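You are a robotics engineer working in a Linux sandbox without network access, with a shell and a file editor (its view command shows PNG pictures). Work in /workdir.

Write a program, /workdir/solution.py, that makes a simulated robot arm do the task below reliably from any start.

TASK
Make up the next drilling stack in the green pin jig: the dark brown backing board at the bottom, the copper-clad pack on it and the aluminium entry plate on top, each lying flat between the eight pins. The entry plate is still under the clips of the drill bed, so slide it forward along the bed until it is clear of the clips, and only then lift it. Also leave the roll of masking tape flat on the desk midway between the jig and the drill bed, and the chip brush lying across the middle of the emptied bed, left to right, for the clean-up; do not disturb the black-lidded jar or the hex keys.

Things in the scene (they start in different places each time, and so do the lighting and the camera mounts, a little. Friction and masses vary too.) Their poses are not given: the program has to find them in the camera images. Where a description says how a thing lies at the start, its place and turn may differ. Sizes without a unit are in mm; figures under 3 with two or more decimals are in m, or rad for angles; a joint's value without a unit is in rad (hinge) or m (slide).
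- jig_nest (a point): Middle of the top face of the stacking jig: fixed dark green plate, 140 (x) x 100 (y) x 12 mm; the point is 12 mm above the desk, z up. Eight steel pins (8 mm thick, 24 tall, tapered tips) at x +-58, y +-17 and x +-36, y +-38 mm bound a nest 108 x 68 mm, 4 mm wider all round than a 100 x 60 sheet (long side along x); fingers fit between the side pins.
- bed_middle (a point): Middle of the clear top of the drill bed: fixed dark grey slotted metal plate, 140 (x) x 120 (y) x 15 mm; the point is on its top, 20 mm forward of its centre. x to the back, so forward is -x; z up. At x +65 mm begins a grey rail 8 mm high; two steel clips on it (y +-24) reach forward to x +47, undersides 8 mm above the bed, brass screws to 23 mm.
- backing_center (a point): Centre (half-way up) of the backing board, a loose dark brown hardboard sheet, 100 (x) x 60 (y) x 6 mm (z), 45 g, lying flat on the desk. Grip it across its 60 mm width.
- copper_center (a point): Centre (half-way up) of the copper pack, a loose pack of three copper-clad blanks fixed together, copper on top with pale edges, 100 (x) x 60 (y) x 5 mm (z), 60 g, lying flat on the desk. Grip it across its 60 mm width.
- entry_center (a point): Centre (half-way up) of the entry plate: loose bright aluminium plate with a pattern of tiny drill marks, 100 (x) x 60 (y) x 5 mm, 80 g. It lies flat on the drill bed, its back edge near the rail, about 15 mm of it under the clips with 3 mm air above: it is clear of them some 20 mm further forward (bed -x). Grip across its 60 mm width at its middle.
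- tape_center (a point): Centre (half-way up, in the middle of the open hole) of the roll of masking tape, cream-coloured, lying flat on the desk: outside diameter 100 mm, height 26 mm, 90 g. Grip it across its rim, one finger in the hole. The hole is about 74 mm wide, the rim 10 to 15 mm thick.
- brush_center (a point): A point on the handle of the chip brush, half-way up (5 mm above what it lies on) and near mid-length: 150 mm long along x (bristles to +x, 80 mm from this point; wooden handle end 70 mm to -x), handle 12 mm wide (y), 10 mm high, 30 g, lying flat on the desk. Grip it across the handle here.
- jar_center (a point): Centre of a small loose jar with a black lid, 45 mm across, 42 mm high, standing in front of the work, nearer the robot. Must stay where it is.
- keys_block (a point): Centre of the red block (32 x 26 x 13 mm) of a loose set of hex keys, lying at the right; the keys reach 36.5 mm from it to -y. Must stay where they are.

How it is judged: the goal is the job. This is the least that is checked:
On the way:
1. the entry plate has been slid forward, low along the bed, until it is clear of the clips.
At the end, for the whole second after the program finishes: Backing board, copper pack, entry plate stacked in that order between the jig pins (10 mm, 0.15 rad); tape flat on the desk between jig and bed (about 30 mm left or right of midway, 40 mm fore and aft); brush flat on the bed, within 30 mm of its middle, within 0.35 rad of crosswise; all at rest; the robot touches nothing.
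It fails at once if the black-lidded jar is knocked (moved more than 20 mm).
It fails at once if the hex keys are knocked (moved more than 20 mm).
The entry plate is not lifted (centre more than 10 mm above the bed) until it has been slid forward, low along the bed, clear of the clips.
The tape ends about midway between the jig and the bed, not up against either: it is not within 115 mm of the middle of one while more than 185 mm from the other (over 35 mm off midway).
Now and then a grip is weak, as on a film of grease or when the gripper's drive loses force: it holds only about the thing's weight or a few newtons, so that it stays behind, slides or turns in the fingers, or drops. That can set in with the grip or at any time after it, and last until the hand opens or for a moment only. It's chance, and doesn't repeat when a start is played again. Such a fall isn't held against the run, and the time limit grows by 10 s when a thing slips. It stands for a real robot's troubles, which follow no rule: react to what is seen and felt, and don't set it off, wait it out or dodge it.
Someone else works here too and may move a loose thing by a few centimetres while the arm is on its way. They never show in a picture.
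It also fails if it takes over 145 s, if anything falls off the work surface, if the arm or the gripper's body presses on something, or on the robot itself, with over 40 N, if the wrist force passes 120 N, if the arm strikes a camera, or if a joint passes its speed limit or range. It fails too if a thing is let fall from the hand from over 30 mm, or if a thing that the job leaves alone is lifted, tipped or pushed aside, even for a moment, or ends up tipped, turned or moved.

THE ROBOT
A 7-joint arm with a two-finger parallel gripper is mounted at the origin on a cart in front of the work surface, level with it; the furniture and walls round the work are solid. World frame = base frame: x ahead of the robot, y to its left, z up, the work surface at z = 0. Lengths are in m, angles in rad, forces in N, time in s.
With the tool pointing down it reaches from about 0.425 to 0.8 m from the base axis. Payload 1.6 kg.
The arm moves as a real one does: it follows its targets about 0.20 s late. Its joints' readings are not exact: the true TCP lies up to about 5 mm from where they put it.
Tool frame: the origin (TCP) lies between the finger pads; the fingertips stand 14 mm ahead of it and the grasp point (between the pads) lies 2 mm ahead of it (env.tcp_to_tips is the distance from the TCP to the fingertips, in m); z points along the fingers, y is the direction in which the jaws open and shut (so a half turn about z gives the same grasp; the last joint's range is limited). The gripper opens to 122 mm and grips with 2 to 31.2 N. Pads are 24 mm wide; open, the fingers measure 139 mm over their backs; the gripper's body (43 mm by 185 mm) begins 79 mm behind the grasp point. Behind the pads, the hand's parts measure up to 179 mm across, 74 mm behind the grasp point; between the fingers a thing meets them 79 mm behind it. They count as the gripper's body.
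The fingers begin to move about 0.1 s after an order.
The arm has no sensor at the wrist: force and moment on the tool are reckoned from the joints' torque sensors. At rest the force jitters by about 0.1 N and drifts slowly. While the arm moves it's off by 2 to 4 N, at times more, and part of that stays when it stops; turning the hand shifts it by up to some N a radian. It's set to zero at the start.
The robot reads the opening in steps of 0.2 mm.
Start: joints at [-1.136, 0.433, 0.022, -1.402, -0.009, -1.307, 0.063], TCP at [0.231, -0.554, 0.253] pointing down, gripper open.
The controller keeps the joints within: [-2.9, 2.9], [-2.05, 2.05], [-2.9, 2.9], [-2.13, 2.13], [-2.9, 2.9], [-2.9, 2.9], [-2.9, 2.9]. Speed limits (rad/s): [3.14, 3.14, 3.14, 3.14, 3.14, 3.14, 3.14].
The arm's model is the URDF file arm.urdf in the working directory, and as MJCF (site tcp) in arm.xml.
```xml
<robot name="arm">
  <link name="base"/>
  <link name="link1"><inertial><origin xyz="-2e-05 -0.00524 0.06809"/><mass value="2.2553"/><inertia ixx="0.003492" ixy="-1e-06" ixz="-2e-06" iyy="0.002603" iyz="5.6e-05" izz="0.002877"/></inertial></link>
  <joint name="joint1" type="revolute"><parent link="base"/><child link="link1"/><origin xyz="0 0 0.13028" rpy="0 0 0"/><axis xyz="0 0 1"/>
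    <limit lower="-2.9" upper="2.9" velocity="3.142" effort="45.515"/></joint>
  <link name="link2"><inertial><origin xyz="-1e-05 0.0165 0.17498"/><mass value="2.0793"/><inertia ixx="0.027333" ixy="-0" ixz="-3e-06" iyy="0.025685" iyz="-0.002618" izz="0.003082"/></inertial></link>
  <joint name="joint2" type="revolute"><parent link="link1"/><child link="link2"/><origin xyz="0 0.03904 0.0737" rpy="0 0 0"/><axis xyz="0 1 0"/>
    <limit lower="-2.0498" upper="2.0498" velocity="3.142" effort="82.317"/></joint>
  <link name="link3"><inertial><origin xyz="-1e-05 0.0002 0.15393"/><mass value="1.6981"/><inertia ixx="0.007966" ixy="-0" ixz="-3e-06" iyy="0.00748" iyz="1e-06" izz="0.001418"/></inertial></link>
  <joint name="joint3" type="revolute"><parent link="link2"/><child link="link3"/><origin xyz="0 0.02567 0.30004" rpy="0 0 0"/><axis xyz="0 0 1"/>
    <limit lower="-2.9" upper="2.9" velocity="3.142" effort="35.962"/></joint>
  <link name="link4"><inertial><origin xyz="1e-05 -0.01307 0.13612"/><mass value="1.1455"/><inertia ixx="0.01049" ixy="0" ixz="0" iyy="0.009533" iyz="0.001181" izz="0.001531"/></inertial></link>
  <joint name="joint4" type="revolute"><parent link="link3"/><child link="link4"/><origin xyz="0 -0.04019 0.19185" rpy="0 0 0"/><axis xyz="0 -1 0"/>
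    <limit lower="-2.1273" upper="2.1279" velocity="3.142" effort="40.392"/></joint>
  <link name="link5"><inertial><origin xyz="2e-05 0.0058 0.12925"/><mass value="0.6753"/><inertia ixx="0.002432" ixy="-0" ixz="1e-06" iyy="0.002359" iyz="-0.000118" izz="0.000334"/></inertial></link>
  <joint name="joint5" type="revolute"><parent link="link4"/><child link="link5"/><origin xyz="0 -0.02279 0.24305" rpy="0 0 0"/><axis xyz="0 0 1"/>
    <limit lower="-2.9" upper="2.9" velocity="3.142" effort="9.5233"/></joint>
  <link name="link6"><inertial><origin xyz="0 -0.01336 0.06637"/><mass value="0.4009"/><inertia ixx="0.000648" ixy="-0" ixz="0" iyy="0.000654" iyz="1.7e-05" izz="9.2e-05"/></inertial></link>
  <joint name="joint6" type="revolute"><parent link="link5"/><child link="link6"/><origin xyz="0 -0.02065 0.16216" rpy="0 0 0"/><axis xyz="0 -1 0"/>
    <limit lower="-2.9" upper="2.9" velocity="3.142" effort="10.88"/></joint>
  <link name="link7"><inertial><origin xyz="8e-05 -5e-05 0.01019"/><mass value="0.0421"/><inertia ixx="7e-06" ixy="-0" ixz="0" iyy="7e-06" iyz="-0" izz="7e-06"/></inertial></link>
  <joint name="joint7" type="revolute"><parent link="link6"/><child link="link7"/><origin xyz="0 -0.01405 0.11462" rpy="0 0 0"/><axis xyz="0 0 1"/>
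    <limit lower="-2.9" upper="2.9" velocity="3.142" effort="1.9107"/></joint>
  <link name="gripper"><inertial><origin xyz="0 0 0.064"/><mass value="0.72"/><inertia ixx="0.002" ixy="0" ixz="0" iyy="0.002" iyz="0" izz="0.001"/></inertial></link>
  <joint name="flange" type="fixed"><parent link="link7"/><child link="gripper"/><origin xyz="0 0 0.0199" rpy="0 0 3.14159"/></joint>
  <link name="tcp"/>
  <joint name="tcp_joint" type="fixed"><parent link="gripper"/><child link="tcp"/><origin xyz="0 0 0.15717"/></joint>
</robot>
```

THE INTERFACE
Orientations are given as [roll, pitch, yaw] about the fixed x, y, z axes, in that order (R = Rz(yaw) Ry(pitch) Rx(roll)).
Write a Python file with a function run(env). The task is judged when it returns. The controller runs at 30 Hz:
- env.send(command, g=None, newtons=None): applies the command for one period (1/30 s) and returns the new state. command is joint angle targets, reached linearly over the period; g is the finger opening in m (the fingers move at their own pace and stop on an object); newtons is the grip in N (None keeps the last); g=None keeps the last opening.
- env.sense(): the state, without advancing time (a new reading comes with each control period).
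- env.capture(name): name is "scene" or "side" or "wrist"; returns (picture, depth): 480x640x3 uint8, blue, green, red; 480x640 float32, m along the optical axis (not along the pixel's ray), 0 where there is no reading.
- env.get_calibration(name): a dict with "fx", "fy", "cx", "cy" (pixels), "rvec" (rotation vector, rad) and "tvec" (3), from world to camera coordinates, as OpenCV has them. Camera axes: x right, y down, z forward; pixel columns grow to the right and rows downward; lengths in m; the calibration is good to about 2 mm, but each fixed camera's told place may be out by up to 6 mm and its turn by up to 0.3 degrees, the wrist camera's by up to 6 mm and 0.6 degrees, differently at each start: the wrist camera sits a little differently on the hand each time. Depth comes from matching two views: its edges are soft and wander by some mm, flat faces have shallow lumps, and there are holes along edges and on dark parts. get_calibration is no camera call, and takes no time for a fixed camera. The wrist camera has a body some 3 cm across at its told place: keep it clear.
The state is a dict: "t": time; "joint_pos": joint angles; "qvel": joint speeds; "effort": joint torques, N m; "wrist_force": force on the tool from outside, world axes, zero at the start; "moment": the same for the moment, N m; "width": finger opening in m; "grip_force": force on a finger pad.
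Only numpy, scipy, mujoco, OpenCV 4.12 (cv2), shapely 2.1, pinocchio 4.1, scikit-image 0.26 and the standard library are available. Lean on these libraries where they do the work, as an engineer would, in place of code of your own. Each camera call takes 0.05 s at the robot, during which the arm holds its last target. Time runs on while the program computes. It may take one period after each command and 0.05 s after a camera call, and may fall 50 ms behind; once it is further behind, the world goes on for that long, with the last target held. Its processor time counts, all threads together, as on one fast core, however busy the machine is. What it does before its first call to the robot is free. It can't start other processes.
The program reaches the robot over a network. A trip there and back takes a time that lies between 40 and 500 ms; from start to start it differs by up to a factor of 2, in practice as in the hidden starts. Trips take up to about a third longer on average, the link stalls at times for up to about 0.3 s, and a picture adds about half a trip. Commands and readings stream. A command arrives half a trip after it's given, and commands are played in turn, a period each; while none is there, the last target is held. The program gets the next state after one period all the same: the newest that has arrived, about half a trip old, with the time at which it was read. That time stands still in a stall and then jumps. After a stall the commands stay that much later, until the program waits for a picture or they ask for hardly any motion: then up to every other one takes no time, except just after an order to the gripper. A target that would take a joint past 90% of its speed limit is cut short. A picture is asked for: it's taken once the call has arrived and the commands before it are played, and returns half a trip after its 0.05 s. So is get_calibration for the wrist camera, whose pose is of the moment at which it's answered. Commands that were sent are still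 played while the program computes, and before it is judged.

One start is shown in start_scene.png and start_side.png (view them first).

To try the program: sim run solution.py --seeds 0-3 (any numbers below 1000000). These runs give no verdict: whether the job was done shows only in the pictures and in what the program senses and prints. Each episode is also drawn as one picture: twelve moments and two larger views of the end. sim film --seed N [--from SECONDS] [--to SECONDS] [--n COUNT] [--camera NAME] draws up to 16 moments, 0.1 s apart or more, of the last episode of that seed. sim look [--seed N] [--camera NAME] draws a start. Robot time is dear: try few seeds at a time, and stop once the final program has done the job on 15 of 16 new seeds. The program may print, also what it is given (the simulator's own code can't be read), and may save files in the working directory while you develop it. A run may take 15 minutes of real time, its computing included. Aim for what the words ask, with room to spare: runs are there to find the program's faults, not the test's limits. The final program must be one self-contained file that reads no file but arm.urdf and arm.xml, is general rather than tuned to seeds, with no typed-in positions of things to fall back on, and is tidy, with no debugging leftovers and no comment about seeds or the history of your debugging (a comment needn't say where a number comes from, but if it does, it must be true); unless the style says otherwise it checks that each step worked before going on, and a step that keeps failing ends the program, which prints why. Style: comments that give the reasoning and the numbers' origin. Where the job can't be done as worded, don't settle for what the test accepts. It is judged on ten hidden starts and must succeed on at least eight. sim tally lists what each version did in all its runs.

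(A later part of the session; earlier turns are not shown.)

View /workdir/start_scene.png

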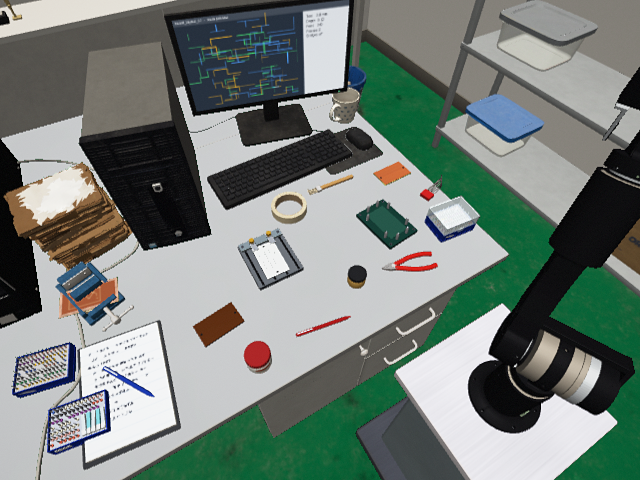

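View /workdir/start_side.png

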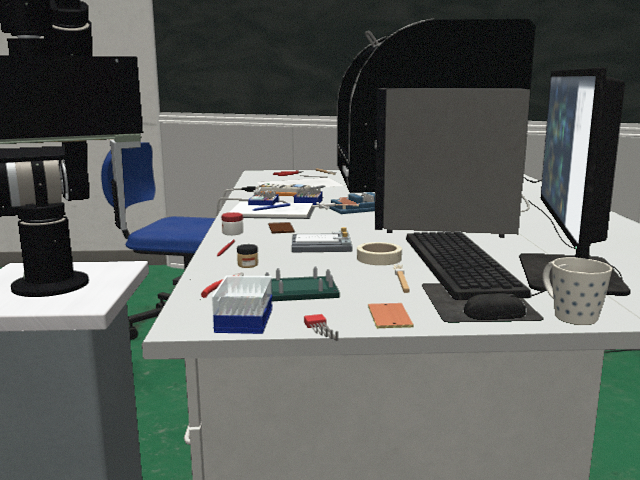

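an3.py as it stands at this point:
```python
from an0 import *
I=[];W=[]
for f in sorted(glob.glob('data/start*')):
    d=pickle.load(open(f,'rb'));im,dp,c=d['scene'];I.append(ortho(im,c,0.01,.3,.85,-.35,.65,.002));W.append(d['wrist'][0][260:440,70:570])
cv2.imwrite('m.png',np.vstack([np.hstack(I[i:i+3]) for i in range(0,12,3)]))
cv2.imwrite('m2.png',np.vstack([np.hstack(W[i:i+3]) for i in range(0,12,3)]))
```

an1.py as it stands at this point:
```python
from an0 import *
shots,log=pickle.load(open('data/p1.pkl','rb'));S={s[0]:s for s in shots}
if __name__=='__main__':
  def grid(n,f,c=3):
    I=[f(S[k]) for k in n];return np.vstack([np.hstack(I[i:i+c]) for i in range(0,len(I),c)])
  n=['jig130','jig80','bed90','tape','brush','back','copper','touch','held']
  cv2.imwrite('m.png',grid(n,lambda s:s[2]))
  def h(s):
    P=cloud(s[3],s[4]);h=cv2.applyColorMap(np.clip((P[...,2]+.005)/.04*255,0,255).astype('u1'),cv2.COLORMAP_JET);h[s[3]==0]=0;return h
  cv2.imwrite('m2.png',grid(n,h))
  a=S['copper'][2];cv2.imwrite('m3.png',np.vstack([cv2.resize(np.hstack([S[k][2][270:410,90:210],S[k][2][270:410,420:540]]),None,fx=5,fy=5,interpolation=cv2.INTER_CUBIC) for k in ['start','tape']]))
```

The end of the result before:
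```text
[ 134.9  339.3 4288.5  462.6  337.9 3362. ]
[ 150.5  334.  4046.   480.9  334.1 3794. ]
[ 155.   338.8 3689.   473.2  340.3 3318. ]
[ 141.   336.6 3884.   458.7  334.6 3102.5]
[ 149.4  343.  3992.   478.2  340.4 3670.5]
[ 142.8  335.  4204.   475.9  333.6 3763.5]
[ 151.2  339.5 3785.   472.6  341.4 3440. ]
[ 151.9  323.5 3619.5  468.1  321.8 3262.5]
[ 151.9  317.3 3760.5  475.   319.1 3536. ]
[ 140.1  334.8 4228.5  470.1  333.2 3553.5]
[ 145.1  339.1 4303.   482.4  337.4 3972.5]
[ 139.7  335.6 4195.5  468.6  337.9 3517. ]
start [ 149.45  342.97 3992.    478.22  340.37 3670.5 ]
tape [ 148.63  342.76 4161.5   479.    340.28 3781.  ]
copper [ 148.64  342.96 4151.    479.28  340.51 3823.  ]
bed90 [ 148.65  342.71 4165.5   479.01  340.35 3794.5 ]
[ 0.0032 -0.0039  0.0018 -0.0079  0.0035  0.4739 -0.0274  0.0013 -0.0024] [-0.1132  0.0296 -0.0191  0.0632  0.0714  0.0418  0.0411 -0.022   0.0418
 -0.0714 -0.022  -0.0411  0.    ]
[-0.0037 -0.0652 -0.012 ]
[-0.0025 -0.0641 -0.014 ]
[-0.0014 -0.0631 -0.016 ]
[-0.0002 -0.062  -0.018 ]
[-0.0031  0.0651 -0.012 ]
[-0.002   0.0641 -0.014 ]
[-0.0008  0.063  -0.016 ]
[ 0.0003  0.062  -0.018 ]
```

```bash
cd /workdir; cat > solution.py <<'E'
"""Make up a drilling stack in the pin jig, then lay out the brush and the tape.

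The scene camera says roughly where things are and what is tall.  Everything that needs
millimetres is measured with the wrist camera from just above the thing.  That camera is
calibrated against the finger pads, and each of its pictures is levelled on the desk, so neither
its mount nor the joints' reading errors enter the distance from fingertips to thing.

Every thing goes through one loop: look at it; if it is in place, stop; if not, pick it from
wherever it lies and put it in place.  Slips, drops and things moved by others all lead back to
the look.

Units are m, rad, s and N.  A hand pose is [x, y, z, yaw, pitch, roll] of the point between the
fingertips, with z up the fingers, y along the jaws and x towards the wrist camera.  A thing's
frame is at the middle of its top face, z up and x along its length.
"""
import os
from collections import namedtuple

import cv2
import mujoco
import numpy as np
from scipy import ndimage, optimize
from scipy.spatial.transform import Rotation

cv2.setNumThreads(1)  # the processor time of all threads is charged to the robot's clock

# ---- From the task sheet ----
RATE = 30
JOINT_LIMITS = np.array([2.9, 2.05, 2.9, 2.13, 2.9, 2.9, 2.9])
FULL_OPEN = 0.122
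PAD_HALF_WIDTH = 0.012
SHEET_LENGTH, SHEET_WIDTH = 0.100, 0.060
STACK = ("backing", "copper", "entry")
HEIGHT = {"backing": 0.006, "copper": 0.005, "entry": 0.005, "brush": 0.010, "tape": 0.026}
JIG_TOP, BED_TOP = 0.012, 0.015
BED_MIDDLE = -0.020   # along the bed's x, from its centre
CLIP_TIPS = 0.047     # along the bed's x, from its middle
TAPE_RADIUS, JAR_RADIUS = 0.050, 0.0225
RIM_RADIUS = 0.0435   # half-way between the hole (37 mm) and the outside (50 mm)
# What the jaws read when they hold the thing properly, and how far it reaches from the hand.
GRIP_WIDTH = {**dict.fromkeys(STACK, (0.057, 0.063)), "brush": (0.009, 0.016), "tape": (0.009, 0.020)}
LOAD_RADIUS = {**dict.fromkeys(STACK, 0.060), "brush": 0.080, "tape": 0.095, None: 0.070}
# Discs (x, y, radius) that cover the 43 x 185 mm gripper body, the camera and the arm's wrist.
HAND_DISCS = np.array([(0, y, 0.030) for y in (-0.072, -0.036, 0.036, 0.072)]
                      + [(0.065, 0, 0.025), (0, 0, 0.080)])

# ---- Measured in wrist pictures ----
PAD_CENTRE = np.array([0.0, 0.062, 0.032])  # middle of a pad's outline, hand frame, fully open
HOLE_OFFSET = 0.042      # every sheet has a dark tooling hole this far either side of its centre
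HANDLE_LENGTH = 0.102    # bare wood of the brush, which starts 70 mm behind the grip point
FINGER_THICKNESS = 0.011  # 8.5 mm at the tip by the task sheet, a little more higher up

# ---- Choices ----
TRAVEL_Z = 0.060      # clears the jar (42 mm), the brass screws (38 mm) and the pins (36 mm)
SURVEY_Z = 0.110      # from here the whole jig or bed shows between the open fingers
SEARCH_Z = 0.220      # from here the wrist camera sees about 0.6 x 0.4 m of desk
TIP_GAP = 0.0008      # fingertips above what a sheet lies on: leaves 4 mm of a 5 mm edge to grip
GRIP_FORCE = 28.0     # near the 31 N limit, as nothing here is fragile
GUARD_FORCE = 15.0    # well above the 2 to 4 N error of the force estimate in motion
CLIP_MARGIN = 0.012   # how far past the clips' tips the entry plate is slid
ATTEMPTS = 5

Found = namedtuple("Found", "frame points")  # points: samples of the top face, world frame


class Failure(Exception):
    """The job cannot go on."""


class Retry(Exception):
    """A step went wrong, but a fresh look and another try may mend it."""


# ================================ Geometry ================================

def frame(x=0.0, y=0.0, z=0.0, yaw=0.0, pitch=0.0, roll=0.0):
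    matrix = np.eye(4)
    matrix[:3, :3] = Rotation.from_euler("ZYX", [yaw, pitch, roll]).as_matrix()
    matrix[:3, 3] = x, y, z
    return matrix


def pose_of(matrix):
    """Pose vector of a frame, with the yaw taken within half a turn of the direction from the
    base.  That is where the last joint's range lies, so yaws can be interpolated as they are."""
    yaw, pitch, roll = Rotation.from_matrix(matrix[:3, :3]).as_euler("ZYX")
    outward = np.arctan2(matrix[1, 3], matrix[0, 3])
    return np.r_[matrix[:3, 3], outward + wrap(yaw - outward), pitch, roll]


def wrap(angle, period=2 * np.pi):
    return (angle + period / 2) % period - period / 2


def yaw_of(matrix):
    return np.arctan2(matrix[1, 0], matrix[0, 0])


def tilt_of(matrix):
    return np.arccos(np.clip(matrix[2, 2], -1, 1))


def transform(matrix, points):
    return points @ matrix[:3, :3].T + matrix[:3, 3]


def relative(base, matrix):
    return np.linalg.inv(base) @ matrix


def upright(pose, z):
    return np.r_[pose[:2], z, pose[3], 0.0, 0.0]


def plane_frame(points, tolerances):
    """Frame on the plane through most of the points, fitted with ever tighter trimming."""
    inliers = points
    for tolerance in (*tolerances, None):
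        centre = inliers.mean(0)
        normal = np.linalg.eigh(np.cov(inliers.T))[1][:, 0]
        if tolerance:
            residual = (points - centre) @ normal
            close = np.abs(residual - np.median(residual)) < tolerance
            inliers = points[close] if close.sum() > 10 else inliers
    matrix = np.eye(4)
    matrix[:3, :3] = Rotation.align_vectors([normal * np.sign(normal[2])], [[0, 0, 1]])[0].as_matrix()
    matrix[:3, 3] = centre
    return matrix


def bounding_box(xy):
    """Frame, length and width of the smallest rectangle round 2-D points."""
    (x, y), (a, b), degrees = cv2.minAreaRect((xy * 1000).astype(np.float32))
    yaw = wrap(np.radians(degrees) + (np.pi / 2 if b > a else 0), np.pi)
    return frame(x / 1000, y / 1000, 0, yaw), max(a, b) / 1000, min(a, b) / 1000


def disc(size):
    return cv2.getStructuringElement(cv2.MORPH_ELLIPSE, (size, size))


# ================================ Vision ================================

def camera_frame(calibration):
    matrix = np.eye(4)
    matrix[:3, :3] = cv2.Rodrigues(np.asarray(calibration["rvec"], float))[0]
    matrix[:3, 3] = calibration["tvec"]
    return np.linalg.inv(matrix)


class Lens:
    def __init__(self, calibration):
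        self.focal = np.array([calibration["fx"], calibration["fy"]])
        self.centre = np.array([calibration["cx"], calibration["cy"]])
        slopes = (np.dstack(np.meshgrid(np.arange(640), np.arange(480))) - self.centre) / self.focal
        self.rays = np.dstack([slopes, np.ones((480, 640))]).astype(np.float32)

    def project(self, points):
        return points[..., :2] / points[..., 2:] * self.focal + self.centre


def calibrate_wrist(picture, lens, told):
    """The wrist camera's true frame on the hand, from where it sees the two open black pads.

    Two points fix its shift and its turn about the fingers.  Its tilt is left to the levelling.
    """
    value = picture.max(2).astype(np.float32)
    smooth = cv2.blur(value, (3, 3))
    # The black gripper body fills the bottom rows and must not merge with a pad.
    middle = np.median(smooth[:, 290:350], axis=1)
    body_row = np.flatnonzero(middle > np.median(middle[-15:]) + 25).max() - 3
    pads = PAD_CENTRE * [[1, 1, 1], [1, -1, 1]]
    seen = []
    for u, v in lens.project(transform(np.linalg.inv(told), pads)).astype(int):
        window = np.s_[v - 90:min(v + 90, body_row), u - 80:u + 80]
        patch = smooth[window]
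        black = np.percentile(patch, 7)
        dark = (patch < black + 0.42 * (np.median(patch) - black)).astype(np.uint8)
        contours, _ = cv2.findContours(cv2.morphologyEx(dark, cv2.MORPH_OPEN, disc(3)),
                                       cv2.RETR_EXTERNAL, cv2.CHAIN_APPROX_NONE)
        pad = cv2.fillConvexPoly(np.zeros_like(dark), cv2.convexHull(max(contours, key=cv2.contourArea)), 1)
        # Put the outline half-way between the pad and what is next to it, whatever the background.
        halfway = (cv2.erode(patch, disc(7)) + cv2.dilate(patch, disc(7))) / 2
        pad = (cv2.erode(pad, disc(5)) > 0) | ((cv2.dilate(pad, disc(5)) > 0) & (value[window] < halfway))
        seen.append(np.array(ndimage.center_of_mass(pad))[::-1] + [u - 80, v - 90])

    def misfit(change):
        return (lens.project(transform(np.linalg.inv(frame(*change) @ told), pads)) - seen).ravel()

    change = optimize.least_squares(misfit, np.zeros(4), x_scale=0.001).x
    if np.abs(change[:3]).max() > 0.015:  # 6 mm plus 0.6 degrees over 140 mm is about half of that
        raise Failure("the finger pads were not found in the wrist picture")
    return frame(*change) @ told


class View:
    """One picture as world points and colours, levelled and white-balanced on the desk.

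    hand is the hand's frame for a wrist picture and None for the scene camera, whose depth is
    too lumpy to show a tilt and whose findings serve only to aim the wrist camera.
    """

    def __init__(self, picture, depth, lens, camera, hand=None):
        self.lens, self.close = lens, hand is not None
        valid = (depth > 0).astype(np.float32)
        narrow, wide = (cv2.blur(depth, size) / np.maximum(cv2.blur(valid, size), 1e-3)
                        for size in ((3, 3), (11, 11)))
        self.depth = np.where(depth > 0, narrow, wide)
        local = lens.rays * self.depth[..., None]

        sample, colours = transform(camera, local[::6, ::6]), picture[::6, ::6].astype(np.float32)
        brightest = colours.max(2)
        desk = (np.abs(sample[..., 2]) < 0.015) & (colours.min(2) > 0.8 * brightest) & (sample[..., 0] > 0.3)
        if desk.sum() < 100:
            raise Failure("the desk is not in the picture")
        desk &= brightest > 0.7 * np.percentile(brightest[desk], 75)
        plane = plane_frame(sample[desk], (0.004, 0.002, 0.001) if self.close else (0.010, 0.005))
        # Turn about the pads, where the camera was calibrated, then bring the desk to z = 0.
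        pivot = transform(hand, PAD_CENTRE * [1, 0, 1]) if self.close else plane[:3, 3]
        level = np.eye(4)
        level[:3, :3] = plane[:3, :3].T
        level[:3, 3] = pivot - level[:3, :3] @ pivot
        self.desk_z = transform(level, plane[:3, 3])[2]
        level[2, 3] -= self.desk_z
        self.camera = level @ camera
        self.hand = level @ hand if self.close else None
        self.points = cv2.transform(local, self.camera[:3])
        self.z = self.points[..., 2]

        self.colour = picture.astype(np.float32) / np.median(colours[desk], axis=0)
        self.hue, self.sat, self.value = cv2.split(cv2.cvtColor(self.colour, cv2.COLOR_BGR2HSV))
        # Depth is smeared across steps, which leaves points hanging in the air there.
        step = cv2.morphologyEx(self.depth, cv2.MORPH_GRADIENT, disc(3))
        self.solid = (self.depth > 0) & (step < (0.004 if self.close else 0.030))
        reach = np.hypot(self.points[..., 0], self.points[..., 1])
        self.on_desk = (self.depth > 0) & (self.z > -0.01) & (self.z < 0.12) & (reach > 0.33) & (reach < 0.88)

    def mask(self, name):
        """Pixels that could be the thing.  Hue is in degrees; the desk's value is 1."""
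        hue, sat, value, z = self.hue, self.sat, self.value, self.z
        if name in ("backing", "copper"):  # of one hue, but copper is about twice as bright
            return ((hue < 32) | (hue > 355)) & (sat > 0.25) & ((value > 0.78) == (name == "copper"))
        if name == "entry":
            return (sat < 0.13) & (value > 0.9) & (z > (0.003 if self.close else 0.008)) & self.solid
        if name == "brush":
            return (hue > 24) & (hue < 46) & (sat > 0.27) & (value > 0.7)
        if name == "tape":
            return (hue > 30) & (hue < 70) & (sat > 0.09) & (sat < 0.4) & (value > 0.85) & (z > 0.012)
        if name == "jig":
            return (hue > 130) & (hue < 195) & (sat > 0.15) & (z < 0.03)
        if name == "bed":
            return (z > 0.009) & (z < 0.028) & (sat < 0.3) & (self.solid if self.close else value < 0.85)
        if name == "jar":
            return (value < 0.45) & (sat < 0.3) & (z > 0.028) & (z < 0.052)
        return ((hue < 10) | (hue > 345)) & (sat > 0.5) & (z < 0.025)  # the hex keys' red block

    def blobs(self, name):
        mask = (self.mask(name) & self.on_desk).astype(np.uint8)
        if self.close:  # cuts the thin lines that smeared edges draw between things
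            mask = cv2.morphologyEx(mask, cv2.MORPH_CLOSE, disc(3))
            mask = cv2.morphologyEx(mask, cv2.MORPH_OPEN, disc(7))
        elif name == "bed":
            mask = cv2.morphologyEx(mask, cv2.MORPH_CLOSE, disc(3))
        count, labels, stats, _ = cv2.connectedComponentsWithStats(mask)
        for label in range(1, count):
            if stats[label, cv2.CC_STAT_AREA] > (300 if self.close else 30):
                yield labels == label

    def top_face(self, blob):
        """The frame of a blob's plane, and the blob's points that lie in it."""
        inner = cv2.erode(blob.astype(np.uint8), disc(7)) > 0
        points = self.points[inner if self.close and inner.sum() > 100 else blob].astype(float)
        points = points[::max(1, len(points) // 1500)]
        if not self.close:
            return frame(*np.median(points, axis=0)), points
        plane = plane_frame(points, (0.004, 0.002, 0.001))
        return plane, points[np.abs(transform(np.linalg.inv(plane), points)[:, 2]) < 0.0015]

    def on_plane(self, plane, pixels):
        """Where the pixels' rays meet a plane, in its frame.  Sharper than their own depth."""
        camera = relative(plane, self.camera)
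        rays = self.lens.rays[pixels] @ camera[:3, :3].T
        return camera[:2, 3] - rays[:, :2] * camera[2, 3] / rays[:, 2:]

    def find_box(self, name, length, width, slack):
        """The blob closest in size to a rectangle, if it is within the slack."""
        best, slack = None, slack if self.close else max(slack, 0.022)
        for blob in self.blobs(name):
            plane, points = self.top_face(blob)
            if name == "bed":  # stepped, so it has no one plane
                plane, outline = frame(z=BED_TOP), self.points[blob][:, :2]
            else:
                outline = self.on_plane(plane, blob)
            box, a, b = bounding_box(outline)
            # An end of a long thing may be hidden by the hand, so shortness counts half.
            error = max(a - length, (length - a) / 2, abs(b - width))
            if error < slack and len(points) > 10:
                best, slack = Found(plane @ box, points), error
        return best

    def find_sheet(self, name):
        found = self.find_box(name, SHEET_LENGTH, SHEET_WIDTH, 0.014)
        if found is None or not self.close:
            return found
        # The holes give the pose to a fraction of a millimetre even when an edge is hidden.
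        holes = {x: self.find_hole(found.frame, x) for x in (-HOLE_OFFSET, HOLE_OFFSET)}
        holes = {x: hole for x, hole in holes.items() if hole is not None}
        if not holes:
            return found
        centre = np.mean([hole - [x, 0] for x, hole in holes.items()], axis=0)
        axis = holes[HOLE_OFFSET] - holes[-HOLE_OFFSET] if len(holes) == 2 else (1, 0)
        return Found(found.frame @ frame(*centre, 0, np.arctan2(axis[1], axis[0])), found.points)

    def find_hole(self, sheet, x):
        """Place, in the sheet's frame, of a dark spot some 5 mm wide near (x, 0), if there is one."""
        step = 0.0004
        along, across = np.meshgrid(np.arange(x - 0.018, x + 0.018, step), np.arange(-0.012, 0.012, step))
        grid = np.dstack([along, across, np.zeros_like(along)])
        pixels = self.lens.project(transform(relative(self.camera, sheet), grid)).astype(np.float32)
        red = cv2.remap(np.ascontiguousarray(self.colour[..., 2]), pixels, None, cv2.INTER_LINEAR)
        dark = red < 0.7 * np.median(red[np.abs(along) < HOLE_OFFSET])
        _, _, stats, centres = cv2.connectedComponentsWithStats(dark.astype(np.uint8))
        for (_, _, w, h, _), centre in zip(stats[1:], centres[1:]):
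            if 0.003 < min(w, h) * step and max(w, h) * step < 0.007:
                return grid[0, 0, :2] + centre * step
        return None

    def find_brush(self):
        found = self.find_box("brush", HANDLE_LENGTH, 0.012, 0.008)
        if found is None or not self.close:
            return found
        # The handle is too narrow to show a roll, and it cannot lie on a corner.
        x, y, z, yaw, pitch, _ = pose_of(found.frame)
        handle = frame(x, y, z, yaw, pitch)
        # The bristle end is the one where something as high, the ferrule, follows the wood.
        local = transform(np.linalg.inv(handle), self.points[::2, ::2].reshape(-1, 3))
        beyond = local[(np.abs(np.abs(local[:, 0]) - HANDLE_LENGTH / 2 - 0.009) < 0.005)
                       & (np.abs(local[:, 1]) < 0.006) & (np.abs(local[:, 2]) < 0.004)]
        if np.sign(beyond[:, 0]).sum() < 0:
            handle = handle @ frame(yaw=np.pi)
        return Found(handle @ frame(x=0.070 - HANDLE_LENGTH / 2), found.points)

    def find_tape(self):
        best, most = None, 0.5  # at least half of the ring must show
        for blob in self.blobs("tape"):
            plane, points = self.top_face(blob)
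            if len(points) < 30:
                continue
            xy = transform(np.linalg.inv(plane), points)[:, :2] if self.close else self.on_plane(plane, blob)
            fit = optimize.least_squares(lambda c: np.linalg.norm(xy - c, axis=1) - RIM_RADIUS,
                                         bounding_box(xy)[0][:2, 3], loss="soft_l1", f_scale=0.007)
            on_rim = np.abs(fit.fun) < 0.008
            angles = np.arctan2(*(xy[on_rim] - fit.x).T)
            share = np.mean(np.histogram(angles, 24, (-np.pi, np.pi))[0] > 0) * on_rim.mean()
            if share > most:
                best, most = Found(plane @ frame(*fit.x), points), share
        return best

    def find_bed(self):
        found = self.find_box("bed", 0.140, 0.120, 0.010)
        if found is None or not self.close:
            return found
        # The rail, 8 mm above the bed and 3 mm above the entry plate, marks the back.
        local = transform(np.linalg.inv(found.frame), self.points[self.mask("bed")])
        rail = local[(local[:, 2] > 0.0065) & (np.abs(local[:, :2]) < (0.070, 0.060)).all(1)]
        if len(rail) < 100:
            return None
        turn = frame(yaw=0 if np.median(rail[:, 0]) > 0 else np.pi)
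        return Found(found.frame @ turn @ frame(x=BED_MIDDLE), found.points)

    def find(self, name):
        if name in STACK:
            return self.find_sheet(name)
        boxes = {"jig": (0.140, 0.100, 0.006), "jar": (0.045, 0.045, 0.008), "keys": (0.032, 0.026, 0.008)}
        if name in boxes:
            return self.find_box(name, *boxes[name])
        return {"brush": self.find_brush, "tape": self.find_tape, "bed": self.find_bed}[name]()

    def still_shows(self, found):
        """False if the camera now sees past part of a top face found earlier: the thing has moved."""
        local = transform(np.linalg.inv(self.camera), found.points)
        u, v = np.clip(self.lens.project(local).round().astype(int), 0, (639, 479)).T
        behind = self.depth[v, u] - local[:, 2]
        return np.sum(behind > 0.003) < 0.12 * np.sum(behind > -0.003)

    def surroundings(self):
        """Points of everything below the fingertips."""
        hand = cv2.dilate((self.z > self.hand[2, 3] - 0.005).astype(np.uint8), disc(11)) > 0
        return self.points[::2, ::2][(self.solid & ~hand & (self.z > 0.001))[::2, ::2]]


class Room:
    """Plan of the desk from the scene camera: how high things are, and how far the tall ones."""

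    CELL, ORIGIN, SHAPE = 0.005, np.array([0.0, -1.0]), (240, 400)
    TALL = 0.095  # the gripper's body is at least 87 mm up; lower things pass under it in travel

    def __init__(self, view, hand_xy):
        points = view.points[view.solid & (view.z > 0.02) & (view.z < 0.7)]
        # Leave out the arm itself, which stands over the line from the base to the hand.
        along = np.clip(points[:, :2] @ hand_xy / (hand_xy @ hand_xy), 0, 1)
        points = points[np.linalg.norm(points[:, :2] - along[:, None] * hand_xy, axis=1) > 0.2]
        heights = np.zeros(self.SHAPE, np.float32)
        np.maximum.at(heights, self.cells(points), points[:, 2])
        self.to_tall = ndimage.distance_transform_edt(heights < self.TALL) * self.CELL
        self.heights = np.where(self.to_tall > 0.02, heights, 0).astype(np.float32)

    def cells(self, points):
        index = np.clip(((points[..., :2] - self.ORIGIN) / self.CELL).astype(int), 0, np.array(self.SHAPE) - 1)
        return index[..., 0], index[..., 1]

    def clearance(self, poses):
        """Gap between the hand and the nearest tall thing, for each pose."""
        poses = np.atleast_2d(poses)
        offsets = (HAND_DISCS[:, 0] + 1j * HAND_DISCS[:, 1]) * np.exp(1j * poses[:, 3:4])
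        centres = poses[:, None, :2] + np.dstack([offsets.real, offsets.imag])
        return (self.to_tall[self.cells(centres)] - HAND_DISCS[:, 2]).min(1)

    def highest_under(self, poses, radius):
        return cv2.dilate(self.heights, disc(2 * int(radius / self.CELL) + 1))[self.cells(poses)].max()


# ================================ The arm ================================

class Arm:
    """Streams smooth hand motions, and watches the grip and the force while it does."""

    # Peak speeds: 0.45 m/s, and 1.8 rad/s so that the last joint stays well under 3.14 rad/s.
    SPEED, TURN_SPEED = 0.45, 1.8
    SOLVED = [0, 1, 3, 4, 5, 6]  # joint 3 stays put, which keeps the elbow up and the solution unique

    def __init__(self, env, model):
        self.env, self.model, self.data = env, model, mujoco.MjData(model)
        self.tcp_to_hand = frame(z=env.tcp_to_tips, roll=np.pi)
        self.state = env.sense()
        self.joints = np.array(self.state["joint_pos"])
        self.target = pose_of(self.forward(self.joints))  # in the terms of the joints' readings
        self.desk_z = 0.0     # where those readings put the desk near the hand; set by each look
        self.opening = FULL_OPEN
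        self.held_width = None

    def forward(self, joints):
        self.data.qpos[:] = joints
        mujoco.mj_kinematics(self.model, self.data)
        tcp = np.eye(4)
        tcp[:3, :3], tcp[:3, 3] = self.data.site_xmat[0].reshape(3, 3), self.data.site_xpos[0]
        return tcp @ self.tcp_to_hand

    def inverse(self, pose, joints):
        """Joints for a hand pose by Newton's method, or None if it is out of reach."""
        goal, joints, jacobian = frame(*pose), joints.copy(), np.zeros((6, 7))
        for _ in range(40):
            now = self.forward(joints)
            turn = cv2.Rodrigues(goal[:3, :3] @ now[:3, :3].T)[0].ravel()
            error = np.r_[goal[:3, 3] - now[:3, 3], turn]
            if np.abs(error).max() < 2e-5:
                return joints if (np.abs(joints) < JOINT_LIMITS - 0.01).all() else None
            mujoco.mj_comPos(self.model, self.data)
            mujoco.mj_jac(self.model, self.data, jacobian[:3], jacobian[3:], now[:3, 3].copy(),
                          self.model.site_bodyid[0])
            step = np.linalg.solve(jacobian[:, self.SOLVED], error)
            joints[self.SOLVED] += step * min(1.0, 0.5 / np.abs(step).max())
        return None

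    def reaches(self, pose):
        seed = self.joints.copy()
        seed[0] = np.arctan2(pose[1], pose[0])
        seed[6] = seed[0] - pose[3]
        return abs(seed[6]) < JOINT_LIMITS[6] - 0.2 and self.inverse(pose, seed) is not None

    @property
    def pose(self):
        """The commanded hand pose, with z from the true desk."""
        return self.target - [0, 0, self.desk_z, 0, 0, 0]

    @property
    def measured(self):
        return pose_of(self.forward(self.state["joint_pos"])) - [0, 0, self.desk_z, 0, 0, 0]

    def step(self, pose=None):
        if pose is not None:
            target = pose + [0, 0, self.desk_z, 0, 0, 0]
            joints = self.inverse(target, self.joints)
            if joints is None:
                raise Failure(f"the hand cannot reach {np.round(pose, 3)}")
            self.target, self.joints = target, joints
        self.state = self.env.send(self.joints, self.opening, GRIP_FORCE)
        if self.held_width and self.state["width"] < self.held_width - 0.005:
            self.held_width = None
            raise Retry("it slipped out of the fingers")

    def wait(self, seconds):
        for _ in range(round(seconds * RATE)):
            self.step()

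    def settle(self, timeout=1.2):
        """Hold until the readings have caught up with the target and stand still."""
        recent = []
        for _ in range(round(timeout * RATE)):
            self.step()
            recent.append(self.measured)
            error = np.abs(recent[-1] - self.pose)
            if (len(recent) > 3 and np.abs(recent[-1] - recent[-4])[:3].max() < 0.0004
                    and error[:3].max() < 0.0012 and error[3] < 0.005):
                return

    def follow(self, path, speed=SPEED, guarded=False):
        """Run along a row of poses with minimum jerk.  Returns False if the force guard stopped it."""
        length = np.linalg.norm(np.diff(path[:, :3], axis=0), axis=1).sum()
        turn = np.abs(path[-1, 3:] - path[0, 3:]).max()
        swing = abs(np.arctan2(path[-1, 1], path[-1, 0]) - np.arctan2(path[0, 1], path[0, 0]))
        # A minimum-jerk move peaks at 1.875 times its mean speed and accelerates at up to
        # 5.77 L / T^2, which is held to 1.2 m/s^2 here.
        seconds = max(1.875 * length / speed, 1.875 * (turn + swing) / self.TURN_SPEED,
                      np.sqrt(5.77 * length / 1.2), np.sqrt(turn), 0.1)
        knots, force = np.linspace(0, 1, len(path)), self.state["wrist_force"]
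        for t in np.linspace(0, 1, int(np.ceil(seconds * RATE)) + 1)[1:]:
            share = t ** 3 * (10 - 15 * t + 6 * t * t)
            self.step(np.array([np.interp(share, knots, column) for column in path.T]))
            if guarded and np.linalg.norm(self.state["wrist_force"] - force) > GUARD_FORCE:
                self.follow(np.array([self.pose, self.measured]))
                return False
        return True

    def move(self, pose, speed=SPEED, guarded=False):
        return self.follow(np.array([self.pose, pose]), speed, guarded)

    def move_gently(self, pose):
        """Move where something may be in the way.  Returns whether the hand got there."""
        if not self.move(pose, 0.08, guarded=True):
            return False
        self.settle(0.8)  # no longer, as the controller pushes ever harder on what stops it
        if np.linalg.norm((self.measured - pose)[:3]) < 0.002:
            return True
        self.move(self.measured)
        return False

    def rise(self, z):
        """Draw back along the fingers until they are at height z, then stand them upright."""
        if self.pose[2] < z - 0.001:
            hand = frame(*self.pose)
            self.move(np.r_[transform(hand, np.array([0, 0, (z - hand[2, 3]) / hand[2, 2]])), self.pose[3:]], 0.15)
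        if np.abs(self.pose[4:]).max() > 1e-6:
            self.move(upright(self.pose, self.pose[2]))

    def set_jaws(self, opening):
        """Order an opening and wait until the fingers have got there or have stopped on something."""
        self.opening, self.held_width = opening, None
        self.wait(0.3)  # 0.1 s before they start, and the trip there and back
        readings = []
        for _ in range(2 * RATE):
            self.step()
            width = self.state["width"]
            if not readings or self.state["t"] > readings[-1][0]:  # a stalled link repeats a reading
                readings.append((self.state["t"], width))
            stopped = len(readings) > 4 and abs(width - readings[-5][1]) < 0.0003
            if abs(width - opening) < 0.001 or (stopped and self.state["grip_force"] > 1.0):
                break
        return self.state["width"]


# ================================ The job ================================

class Job:
    def __init__(self, env, model):
        self.env, self.arm = env, Arm(env, model)
        self.home = self.arm.pose
        self.scene_calibration = env.get_calibration("scene")
        self.scene_lens = Lens(self.scene_calibration)
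        wrist = env.get_calibration("wrist")
        self.wrist_lens = Lens(wrist)
        told = relative(self.arm.forward(env.sense()["joint_pos"]), camera_frame(wrist))
        self.mount = calibrate_wrist(env.capture("wrist")[0], self.wrist_lens, told)
        self.room = None
        self.where = {}  # each thing's frame as last known
        self.load = None  # what is being carried

    def say(self, text):
        print(f"{self.arm.state['t']:5.1f} s  {text}")

    # ---- Looking ----

    def scene_view(self):
        return View(*self.env.capture("scene"), self.scene_lens, camera_frame(self.scene_calibration))

    def look(self):
        self.arm.settle()
        picture, depth = self.env.capture("wrist")
        self.arm.state = self.env.sense()
        hand = self.arm.forward(self.arm.state["joint_pos"])
        view = View(picture, depth, self.wrist_lens, hand @ self.mount, hand)
        self.arm.desk_z = view.desk_z
        return view

    def survey(self):
        """Find everything roughly, then measure the jig and the bed closely."""
        needed = ("jig", "bed", "backing", "copper", "brush", "tape")
        for _ in range(3):
            view = self.scene_view()
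            for name in (*needed, "jar", "keys"):
                found = view.find(name)
                if found:
                    self.where[name] = found.frame
            missing = [name for name in needed if name not in self.where]
            if not missing:
                break
        else:
            raise Failure(f"the scene camera does not show: {', '.join(missing)}")
        self.room = Room(view, self.home[:2])
        for name in sorted(("jig", "bed"), key=lambda n: np.linalg.norm(self.where[n][:2, 3] - self.home[:2])):
            for z in (SURVEY_Z, SURVEY_Z + 0.03, SURVEY_Z + 0.06):
                # Stand back a little, or the gripper's body hides the near edge.
                self.travel(upright(self.choose([self.where[name]], outward=True), z) - [0.015, 0, 0, 0, 0, 0])
                found = self.look().find(name)
                if found:
                    break
            else:
                raise Failure(f"the wrist camera does not show the {name}")
            top = JIG_TOP if name == "jig" else BED_TOP
            self.where[name] = frame(*found.frame[:2, 3], top, yaw_of(found.frame))
        self.where["entry"] = self.where["bed"] @ frame(z=HEIGHT["entry"])

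    def locate(self, name):
        """Stand over a thing and measure it.  Returns the view and the finding."""
        for attempt in range(5):
            self.hover(name)
            view = self.look()
            found = view.find(name)
            if found is None:
                self.search(name, use_scene=attempt > 1)
                continue
            self.where[name] = found.frame
            # From straight above, no edge is hidden and the side faces don't add to the outline.
            offset = relative(view.hand, found.frame)
            aligned = name == "tape" or abs(wrap(yaw_of(offset), np.pi)) < 0.3
            if np.linalg.norm(offset[:2, 3]) < 0.030 and aligned:
                return view, found
        raise Failure(f"the {name} cannot be seen clearly")

    def hover(self, name):
        thing = frame(*self.where[name][:3, 3], yaw_of(self.where[name]))
        if name == "tape":
            options = [thing @ frame(yaw=yaw) for yaw in np.arange(6) * np.pi / 6]
        else:
            options = [thing]
        # The long brush and the high tape need more distance to show whole.
        z = max(TRAVEL_Z, thing[2, 3] + (0.055 if name in STACK else 0.080))
        options = [frame(*option[:2, 3], z, yaw_of(option)) for option in options]
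        pose = self.choose(options, outward=name in STACK and self.near("jig", thing))
        pose[:2] -= 0.008 * np.array([np.cos(pose[3]), np.sin(pose[3])])
        self.travel(pose)

    def search(self, name, use_scene):
        """Look more widely for a thing that is not where it was thought to be."""
        self.say(f"searching for the {name}")
        self.arm.rise(SEARCH_Z)
        found = None if use_scene else self.look().find(name)
        if found is None:
            self.travel(self.home)  # out of the scene camera's way
            self.arm.settle()
            found = self.scene_view().find(name)
        if found:
            self.where[name] = found.frame

    def near(self, fixture, thing):
        return np.linalg.norm(self.where[fixture][:2, 3] - thing[:2, 3]) < 0.05

    # ---- Moving about ----

    def awkwardness(self, pose, outward=False):
        """Cost of a hand pose: mostly nearness to tall things, then the turn needed to get there."""
        gap = self.room.clearance(pose)[0]
        if gap < 0.010 or not self.arm.reaches(pose):  # 10 mm is the scene camera's error
            return np.inf
        turn = abs(pose[3]) + (0 if outward else abs(pose[3] - self.arm.pose[3]))
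        return turn + 200 * max(0.0, 0.035 - gap)

    def choose(self, frames, outward=False):
        """The handiest pose among the frames and their half turns, which grip alike."""
        poses = [pose_of(f @ frame(yaw=yaw)) for f in frames for yaw in (0, np.pi)]
        costs = [self.awkwardness(pose, outward) for pose in poses]
        if np.isinf(min(costs)):
            raise Failure(f"no clear, reachable hand pose at {np.round(poses[0][:3], 3)}")
        return poses[int(np.argmin(costs))]

    def travel(self, goal):
        """Go to a pose over the work, bending the way round tall things and, when carrying,
        round the jar and the keys, on which nothing should fall."""
        self.arm.rise(TRAVEL_Z)
        start, radius = self.arm.pose, LOAD_RADIUS[self.load]
        share = np.linspace(0, 1, 41)[:, None]
        chord = goal[:2] - start[:2]
        sideways = np.r_[-chord[1], chord[0], 0, 0, 0, 0] / max(np.linalg.norm(chord), 0.05)
        paths = [start + share * (goal - start) + 4 * share * (1 - share) * bulge * sideways
                 for bulge in np.arange(-0.16, 0.161, 0.02)]

        def cost(path):
            gaps, reach = self.room.clearance(path), np.linalg.norm(path[:, :2], axis=1)
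            if gaps.min() < 0.008:
                return np.inf
            total = np.linalg.norm(np.diff(path[:, :2], axis=0), axis=1).sum()
            total += 100 * np.maximum(0, 0.035 - gaps).mean() + 100 * np.maximum(0, abs(reach - 0.61) - 0.17).max()
            for name in ("jar", "keys"):
                if self.load and name in self.where:
                    distance = np.linalg.norm(path[:, :2] - self.where[name][:2, 3], axis=1)
                    total += 30 * np.maximum(0, radius + 0.04 - distance).mean()
            return total

        path = min(paths, key=cost)
        if np.isinf(cost(path)):
            raise Failure("there is no clear way for the hand")
        lowest = self.room.highest_under(path, radius + 0.010) + 0.012
        self.arm.rise(lowest)
        path[:, 2] = np.linspace(self.arm.pose[2], max(goal[2], lowest), len(path))
        self.arm.follow(path)

    # ---- Where things belong ----

    def midway(self, radius):
        """The spot nearest midway between jig and bed that keeps a thing of this radius 12 mm off
        the jar.  It gives way fore and aft sooner than sideways, as the task does (40 and 30 mm)."""
        jig, bed = self.where["jig"][:2, 3], self.where["bed"][:2, 3]
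        across = (bed - jig) / np.linalg.norm(bed - jig)
        fore, side = (a.ravel() for a in np.meshgrid(np.linspace(-0.032, 0.032, 33), np.linspace(-0.02, 0.02, 21)))
        spots = (jig + bed) / 2 + np.outer(side, across) + np.outer(fore, [across[1], -across[0]])
        cost = np.hypot(fore / 0.040, side / 0.030)
        if "jar" in self.where:
            gap = np.linalg.norm(spots - self.where["jar"][:2, 3], axis=1) - JAR_RADIUS - radius
            cost += 1000 * np.maximum(0, 0.012 - gap)
        return spots[np.argmin(cost)]

    def goal(self, name):
        if name in STACK:
            return self.where["jig"] @ frame(z=sum(HEIGHT[n] for n in STACK[:STACK.index(name) + 1]))
        if name == "brush":
            return self.where["bed"] @ frame(z=HEIGHT[name], yaw=np.pi / 2)
        return frame(*self.midway(TAPE_RADIUS), HEIGHT[name])

    def in_place(self, name, found):
        error = relative(self.goal(name), found.frame)
        # The pins leave a sheet 4 mm and 0.1 rad; the brush gets half of what the task allows.
        shift, turn = (0.007, 0.12) if name in STACK else (0.015, 0.17) if name == "brush" else (0.008, np.pi)
        return (np.linalg.norm(error[:2, 3]) < shift and abs(wrap(yaw_of(error), np.pi)) < turn
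                and abs(error[2, 3]) < 0.0025 and tilt_of(error) < 0.06)

    # ---- Picking ----

    def plan_grasp(self, name, view, found):
        """The hand pose and opening that leave the fingers most room."""
        thing = found.frame
        if tilt_of(thing) < 0.06:
            thing = frame(*thing[:3, 3], yaw_of(thing))
        elif tilt_of(thing) > 0.8:
            raise Failure(f"the {name} stands too steeply to be gripped")
        # Each option is a frame on the thing and a cost for being off its balance point.
        if name == "tape":
            depth, openings = 0.021, (0.044, 0.036, 0.028)
            options = [(frame(yaw=yaw) @ frame(y=RIM_RADIUS), 0) for yaw in np.arange(12) * np.pi / 6]
        else:
            depth = HEIGHT[name] - (TIP_GAP if name in STACK else 0.0015)
            openings = (0.086, 0.078, 0.072, 0.067) if name in STACK else (0.040, 0.030, 0.022)
            options = [(frame(x=x), 300 * abs(x)) for x in (0, -0.006, 0.006, -0.012, 0.012)]
        points = view.surroundings()
        points = points[np.linalg.norm(points[:, :2] - thing[:2, 3], axis=1) < 0.11]
        best, least = None, np.inf
        for option, off_balance in options:
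            grasp = thing @ option @ frame(z=-depth)
            grasp[2, 3] = max(grasp[2, 3], TIP_GAP + 0.05 * np.sin(tilt_of(grasp)) * (tilt_of(grasp) > 0.06) * 0.3)
            x, y, z = np.abs(transform(np.linalg.inv(grasp), points).T * [[1], [1], [0]]) + [[0], [0], [0]]
            above = transform(np.linalg.inv(grasp), points)[:, 2] > 0.001
            x, y = x[above], y[above]
            rooms = []
            for opening in openings:
                gaps = np.hypot(np.maximum(0, x - PAD_HALF_WIDTH),
                                np.maximum(0, np.abs(y - (opening + FINGER_THICKNESS) / 2) - FINGER_THICKNESS / 2))
                rooms.append(np.partition(gaps, 3)[3] - 1e-5 * np.sum(gaps == 0))  # 3 stray points are allowed
            cramped = 1000 * max(0, 0.008 - max(rooms)) + 2000 * max(0, 0.002 - max(rooms))
            for yaw in (0, np.pi):
                pose = pose_of(grasp @ frame(yaw=yaw))
                cost = cramped + off_balance + self.awkwardness(pose)
                if cost < least:
                    best, least = (pose, openings[int(np.argmax(rooms))]), cost
        if best is None:
            raise Failure(f"the {name} lies where the hand cannot grip it")
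        return best

    def grasp(self, name, view, found):
        """Close on a thing.  Returns its frame in the hand."""
        arm = self.arm
        pose, arm.opening = self.plan_grasp(name, view, found)
        above = frame(*pose) @ frame(z=max(TRAVEL_Z - pose[2], 0.035))
        if abs(pose[3] - arm.pose[3]) > 0.35:
            self.travel(upright(pose_of(above), arm.pose[2]))
        arm.move(pose_of(above))
        arm.settle()
        if not arm.move_gently(pose):
            raise Retry("the fingers met something on the way down")
        if not self.look().still_shows(found):
            raise Retry("it has been moved")
        width = arm.set_jaws(0.0)
        low, high = GRIP_WIDTH[name]
        if not low < width < high:
            raise Retry(f"the jaws closed to {width * 1000:.0f} mm")
        if arm.state["grip_force"] < GRIP_FORCE / 2:
            raise Retry(f"the grip is only {arm.state['grip_force']:.0f} N")
        arm.held_width = width
        return relative(frame(*pose), found.frame)

    def clip_overlap(self, plate):
        """How far the plate's hindmost corner is behind the clips' tips; None if it is not there."""
        local = relative(self.where["bed"], plate)
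        if abs(local[1, 3]) > 0.06 or abs(local[0, 3]) > 0.09 or local[2, 3] > HEIGHT["entry"] + 0.004:
            return None
        return local[0, 3] + abs(local[0, 0]) * SHEET_LENGTH / 2 + abs(local[0, 1]) * SHEET_WIDTH / 2 - CLIP_TIPS

    def slide_clear(self, found):
        """Draw the gripped entry plate forward on the bed, and see it clear before any lift."""
        overlap = self.clip_overlap(found.frame)
        if overlap is None or overlap < -CLIP_MARGIN + 0.004:
            return
        pose = self.arm.pose
        pose[:2] -= (overlap + CLIP_MARGIN) * self.where["bed"][:2, 0]
        self.arm.move_gently(pose)
        found = self.look().find("entry")
        overlap = self.clip_overlap(found.frame) if found else None
        if overlap is None or overlap > -CLIP_MARGIN + 0.004:
            raise Retry("it was not seen to come clear of the clips")
        self.say(f"entry: slid {-overlap * 1000:.0f} mm clear of the clips")

    # ---- Placing ----

    def sheet_in_hand(self, name):
        """See how a sheet sits in the fingers; one that sits badly is put down for a new grip."""
        view = self.look()
        found = view.find(name)
        held = relative(view.hand, found.frame) if found else None
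        # Gripped more than 16 mm off centre, a finger would come within 4 mm of a side pin.
        if found and abs(held[0, 3]) < 0.016 and tilt_of(held) < 0.08 and 0 < held[2, 3] < 0.012:
            return held
        self.put_aside(name)
        raise Retry("it had shifted in the fingers")

    def put_aside(self, name):
        """Lay a sheet on the free desk between jig and bed."""
        self.arm.rise(TRAVEL_Z + 0.025)  # one end may be hanging down
        pose = np.r_[self.midway(LOAD_RADIUS[name]), self.arm.pose[2], 0, 0, 0]
        self.travel(pose)
        self.arm.settle()
        self.arm.move_gently(upright(pose, 0.002))
        self.release(name)

    def release(self, name):
        """Open only a little: the fingers may be between pins or beside the jar."""
        self.arm.set_jaws(self.arm.state["width"] + 0.012)
        self.load = None
        self.where[name] = frame(*self.arm.pose[:2], HEIGHT[name], self.arm.pose[3])
        self.arm.rise(TRAVEL_Z)
        self.arm.opening = FULL_OPEN

    def place_sheet(self, name):
        arm, goal = self.arm, self.goal(name)
        self.sheet_in_hand(name)
        self.travel(upright(self.choose([goal], outward=True), TRAVEL_Z))
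        for _ in range(2):
            held = self.sheet_in_hand(name)
            yaw = arm.pose[3] + wrap(yaw_of(goal) - yaw_of(held) - arm.pose[3], np.pi)
            xy = goal[:2, 3] - frame(yaw=yaw)[:2, :2] @ held[:2, 3]
            z = max(goal[2, 3] - held[2, 3], goal[2, 3] - HEIGHT[name] + 0.0005)
            arm.move(np.r_[xy, arm.pose[2], yaw, 0, 0])
            arm.settle()
            if arm.move_gently(np.r_[xy, z, yaw, 0, 0]):
                self.release(name)
                return
            self.say(f"{name}: stopped short of its seat")
            arm.rise(TRAVEL_Z)
        self.put_aside(name)
        raise Retry("it would not go down between the pins")

    def place_loose(self, name, held):
        """Set the brush or the tape down; the look afterwards shows whether it shifted on the way."""
        goal = self.goal(name)
        held = frame(*held[:3, 3], yaw_of(held))
        turns = np.arange(12) * np.pi / 6 if name == "tape" else (0, np.pi)
        poses = [pose_of(goal @ frame(yaw=yaw) @ np.linalg.inv(held)) for yaw in turns]

        def cost(pose):
            crowding = 0.0
            if "jar" in self.where:  # the fingers reach 30 mm from the hand's axis
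                crowding = max(0.0, JAR_RADIUS + 0.030 + 0.025 - np.linalg.norm(pose[:2] - self.where["jar"][:2, 3]))
            return self.awkwardness(pose) + 200 * crowding

        pose = min(poses, key=cost)
        self.travel(upright(pose, TRAVEL_Z))
        self.arm.settle()
        self.arm.move_gently(pose)
        self.release(name)
        self.where[name] = goal

    # ---- The loop ----

    def recover(self, name):
        """Empty the hand and lift it clear after a step has gone wrong."""
        arm = self.arm
        arm.held_width = None
        if self.load:  # it fell, somewhere under the hand
            self.where[name] = frame(*arm.measured[:2], HEIGHT[name], arm.measured[3])
            self.load = None
            arm.wait(0.6)
            if arm.state["width"] > 0.003:  # still caught by an edge: let it down, don't drop it
                arm.move_gently(upright(arm.pose, 0.010))
        if arm.opening == 0:
            arm.set_jaws(min(FULL_OPEN, arm.state["width"] + 0.014))
        arm.rise(TRAVEL_Z)
        arm.set_jaws(FULL_OPEN)

    def put_in_place(self, name):
        for attempt in range(ATTEMPTS + 1):
            view, found = self.locate(name)
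            if self.in_place(name, found):
                error = relative(self.goal(name), found.frame)[:3, 3] * 1000
                self.say(f"{name}: in place, off by {np.round(error, 1)} mm")
                return
            if attempt == ATTEMPTS:
                raise Failure(f"the {name} is not in place after {ATTEMPTS} tries")
            try:
                held = self.grasp(name, view, found)
                if name == "entry":
                    self.slide_clear(found)
                self.load = name
                self.arm.rise(max(TRAVEL_Z, self.arm.pose[2] + 0.03))
                if name in STACK:
                    self.place_sheet(name)
                else:
                    self.place_loose(name, held)
            except Retry as reason:
                self.say(f"{name}: {reason}; looking again")
                self.recover(name)

    def measure_jar(self):
        """The tape may have to lie close to the jar, so see just where that stands."""
        if "jar" in self.where:
            xy = self.where["jar"][:2, 3]
            self.travel(np.r_[xy * max(1.0, 0.42 / np.linalg.norm(xy)), SURVEY_Z + 0.02, 0, 0, 0])
            found = self.look().find("jar")
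            if found:
                self.where["jar"] = found.frame

    def run(self):
        self.survey()
        # The tape comes last: until then its spot is free for putting a sheet down.
        for name in (*STACK, "brush"):
            self.put_in_place(name)
        self.measure_jar()
        self.put_in_place("tape")
        # A later drop, or someone else, may have moved what was done.  Mending one takes about 15 s.
        for name in ("brush", "entry"):
            if self.arm.state["t"] < 125:
                self.put_in_place(name)
        self.say("done")


def run(env):
    folder = os.path.dirname(os.path.abspath(__file__))
    model = mujoco.MjModel.from_xml_path("arm.xml")
    try:
        Job(env, model).run()
    except Failure as reason:
        print(f"Stopped: {reason}")
E
python - <<'E'
s=open('/workdir/solution.py').read()
s=s.replace('''            grasp[2, 3] = max(grasp[2, 3], TIP_GAP + 0.05 * np.sin(tilt_of(grasp)) * (tilt_of(grasp) > 0.06) * 0.3)
            x, y, z = np.abs(transform(np.linalg.inv(grasp), points).T * [[1], [1], [0]]) + [[0], [0], [0]]
            above = transform(np.linalg.inv(grasp), points)[:, 2] > 0.001
            x, y = x[above], y[above]
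''','''            local = transform(np.linalg.inv(grasp), points)
            x, y = np.abs(local[local[:, 2] > 0.001, :2]).T
''').replace("    folder = os.path.dirname(os.path.abspath(__file__))\n","").replace("import os\n","")
s=s.replace("(self.solid & ~hand & (self.z > 0.001))","(self.solid & ~hand)")
open('/workdir/solution.py','w').write(s)
E
cat > t1.py <<'E'
import pickle,glob,time,numpy as np,mujoco,cv2
import solution as s
np.set_printoptions(precision=3,suppress=True,linewidth=200)
class E:
    tcp_to_tips=.014
    def __init__(s,st):s.st=st
    def sense(s):return s.st
m=mujoco.MjModel.from_xml_path('arm.xml')
R=[]
for f in sorted(glob.glob('data/start*')):
    d=pickle.load(open(f,'rb'));arm=s.Arm(E(d['state']),m);im,dp,c=d['wrist'];L=s.Lens(c)
    told=s.relative(arm.forward(arm.joints),s.camera_frame(c));M=s.calibrate_wrist(im,L,told)
    im,dp,c=d['scene'];t=time.process_time();v=s.View(im,dp,s.Lens(c),s.camera_frame(c))
    print(f,s.pose_of(M@np.linalg.inv(told))[:3]*1e3,end=' ')
    for n in('jig','bed','backing','copper','brush','tape','jar','keys','entry'):
        F=v.find(n);print(n,F.frame[:2,3] if F else 'NONE',end=' ')
    r=s.Room(v,arm.pose[:2]);print(round(time.process_time()-t,2),r.heights[70:95,140:175].max());R.append(np.dstack([np.clip(r.heights*2500,0,255),np.clip(r.heights*2500,0,255),(r.to_tall==0)*255])[::-1,::-1].astype('u1'))
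cv2.imwrite('m.png',np.vstack([np.hstack(R[i:i+3]) for i in range(0,12,3)]))
shots,log=pickle.load(open('data/p1.pkl','rb'));S={x[0]:x for x in shots}
c=S['start'][4];L=s.Lens(c);told=s.relative(arm.forward(S['start'][5]['joint_pos']),s.camera_frame(c))
for k in('tape','copper','start'):
    M=s.calibrate_wrist(S[k][2],L,told);print((M[:3,3]-told[:3,3])*1e3,s.yaw_of(M@np.linalg.inv(told)))
for n,cam,im,dp,c,st in shots[2:]:
    if cam!='wrist':continue
    h=arm.forward(st['joint_pos']);t=time.process_time();v=s.View(im,dp,L,h@M,h);print(n,round(v.desk_z*1e3,2),round(time.process_time()-t,3))
    for k in('jig','bed','backing','copper','brush','tape','jar','entry'):
        t=time.process_time();F=v.find(k)
        if F:print('    ',k,s.pose_of(F.frame)*1e3,round(time.process_time()-t,3),[v.find_hole(F.frame,x)*1e3 for x in(-.042,.042) if v.find_hole(F.frame,x) is not None] if k in s.STACK else '')
E
python t1.py
```

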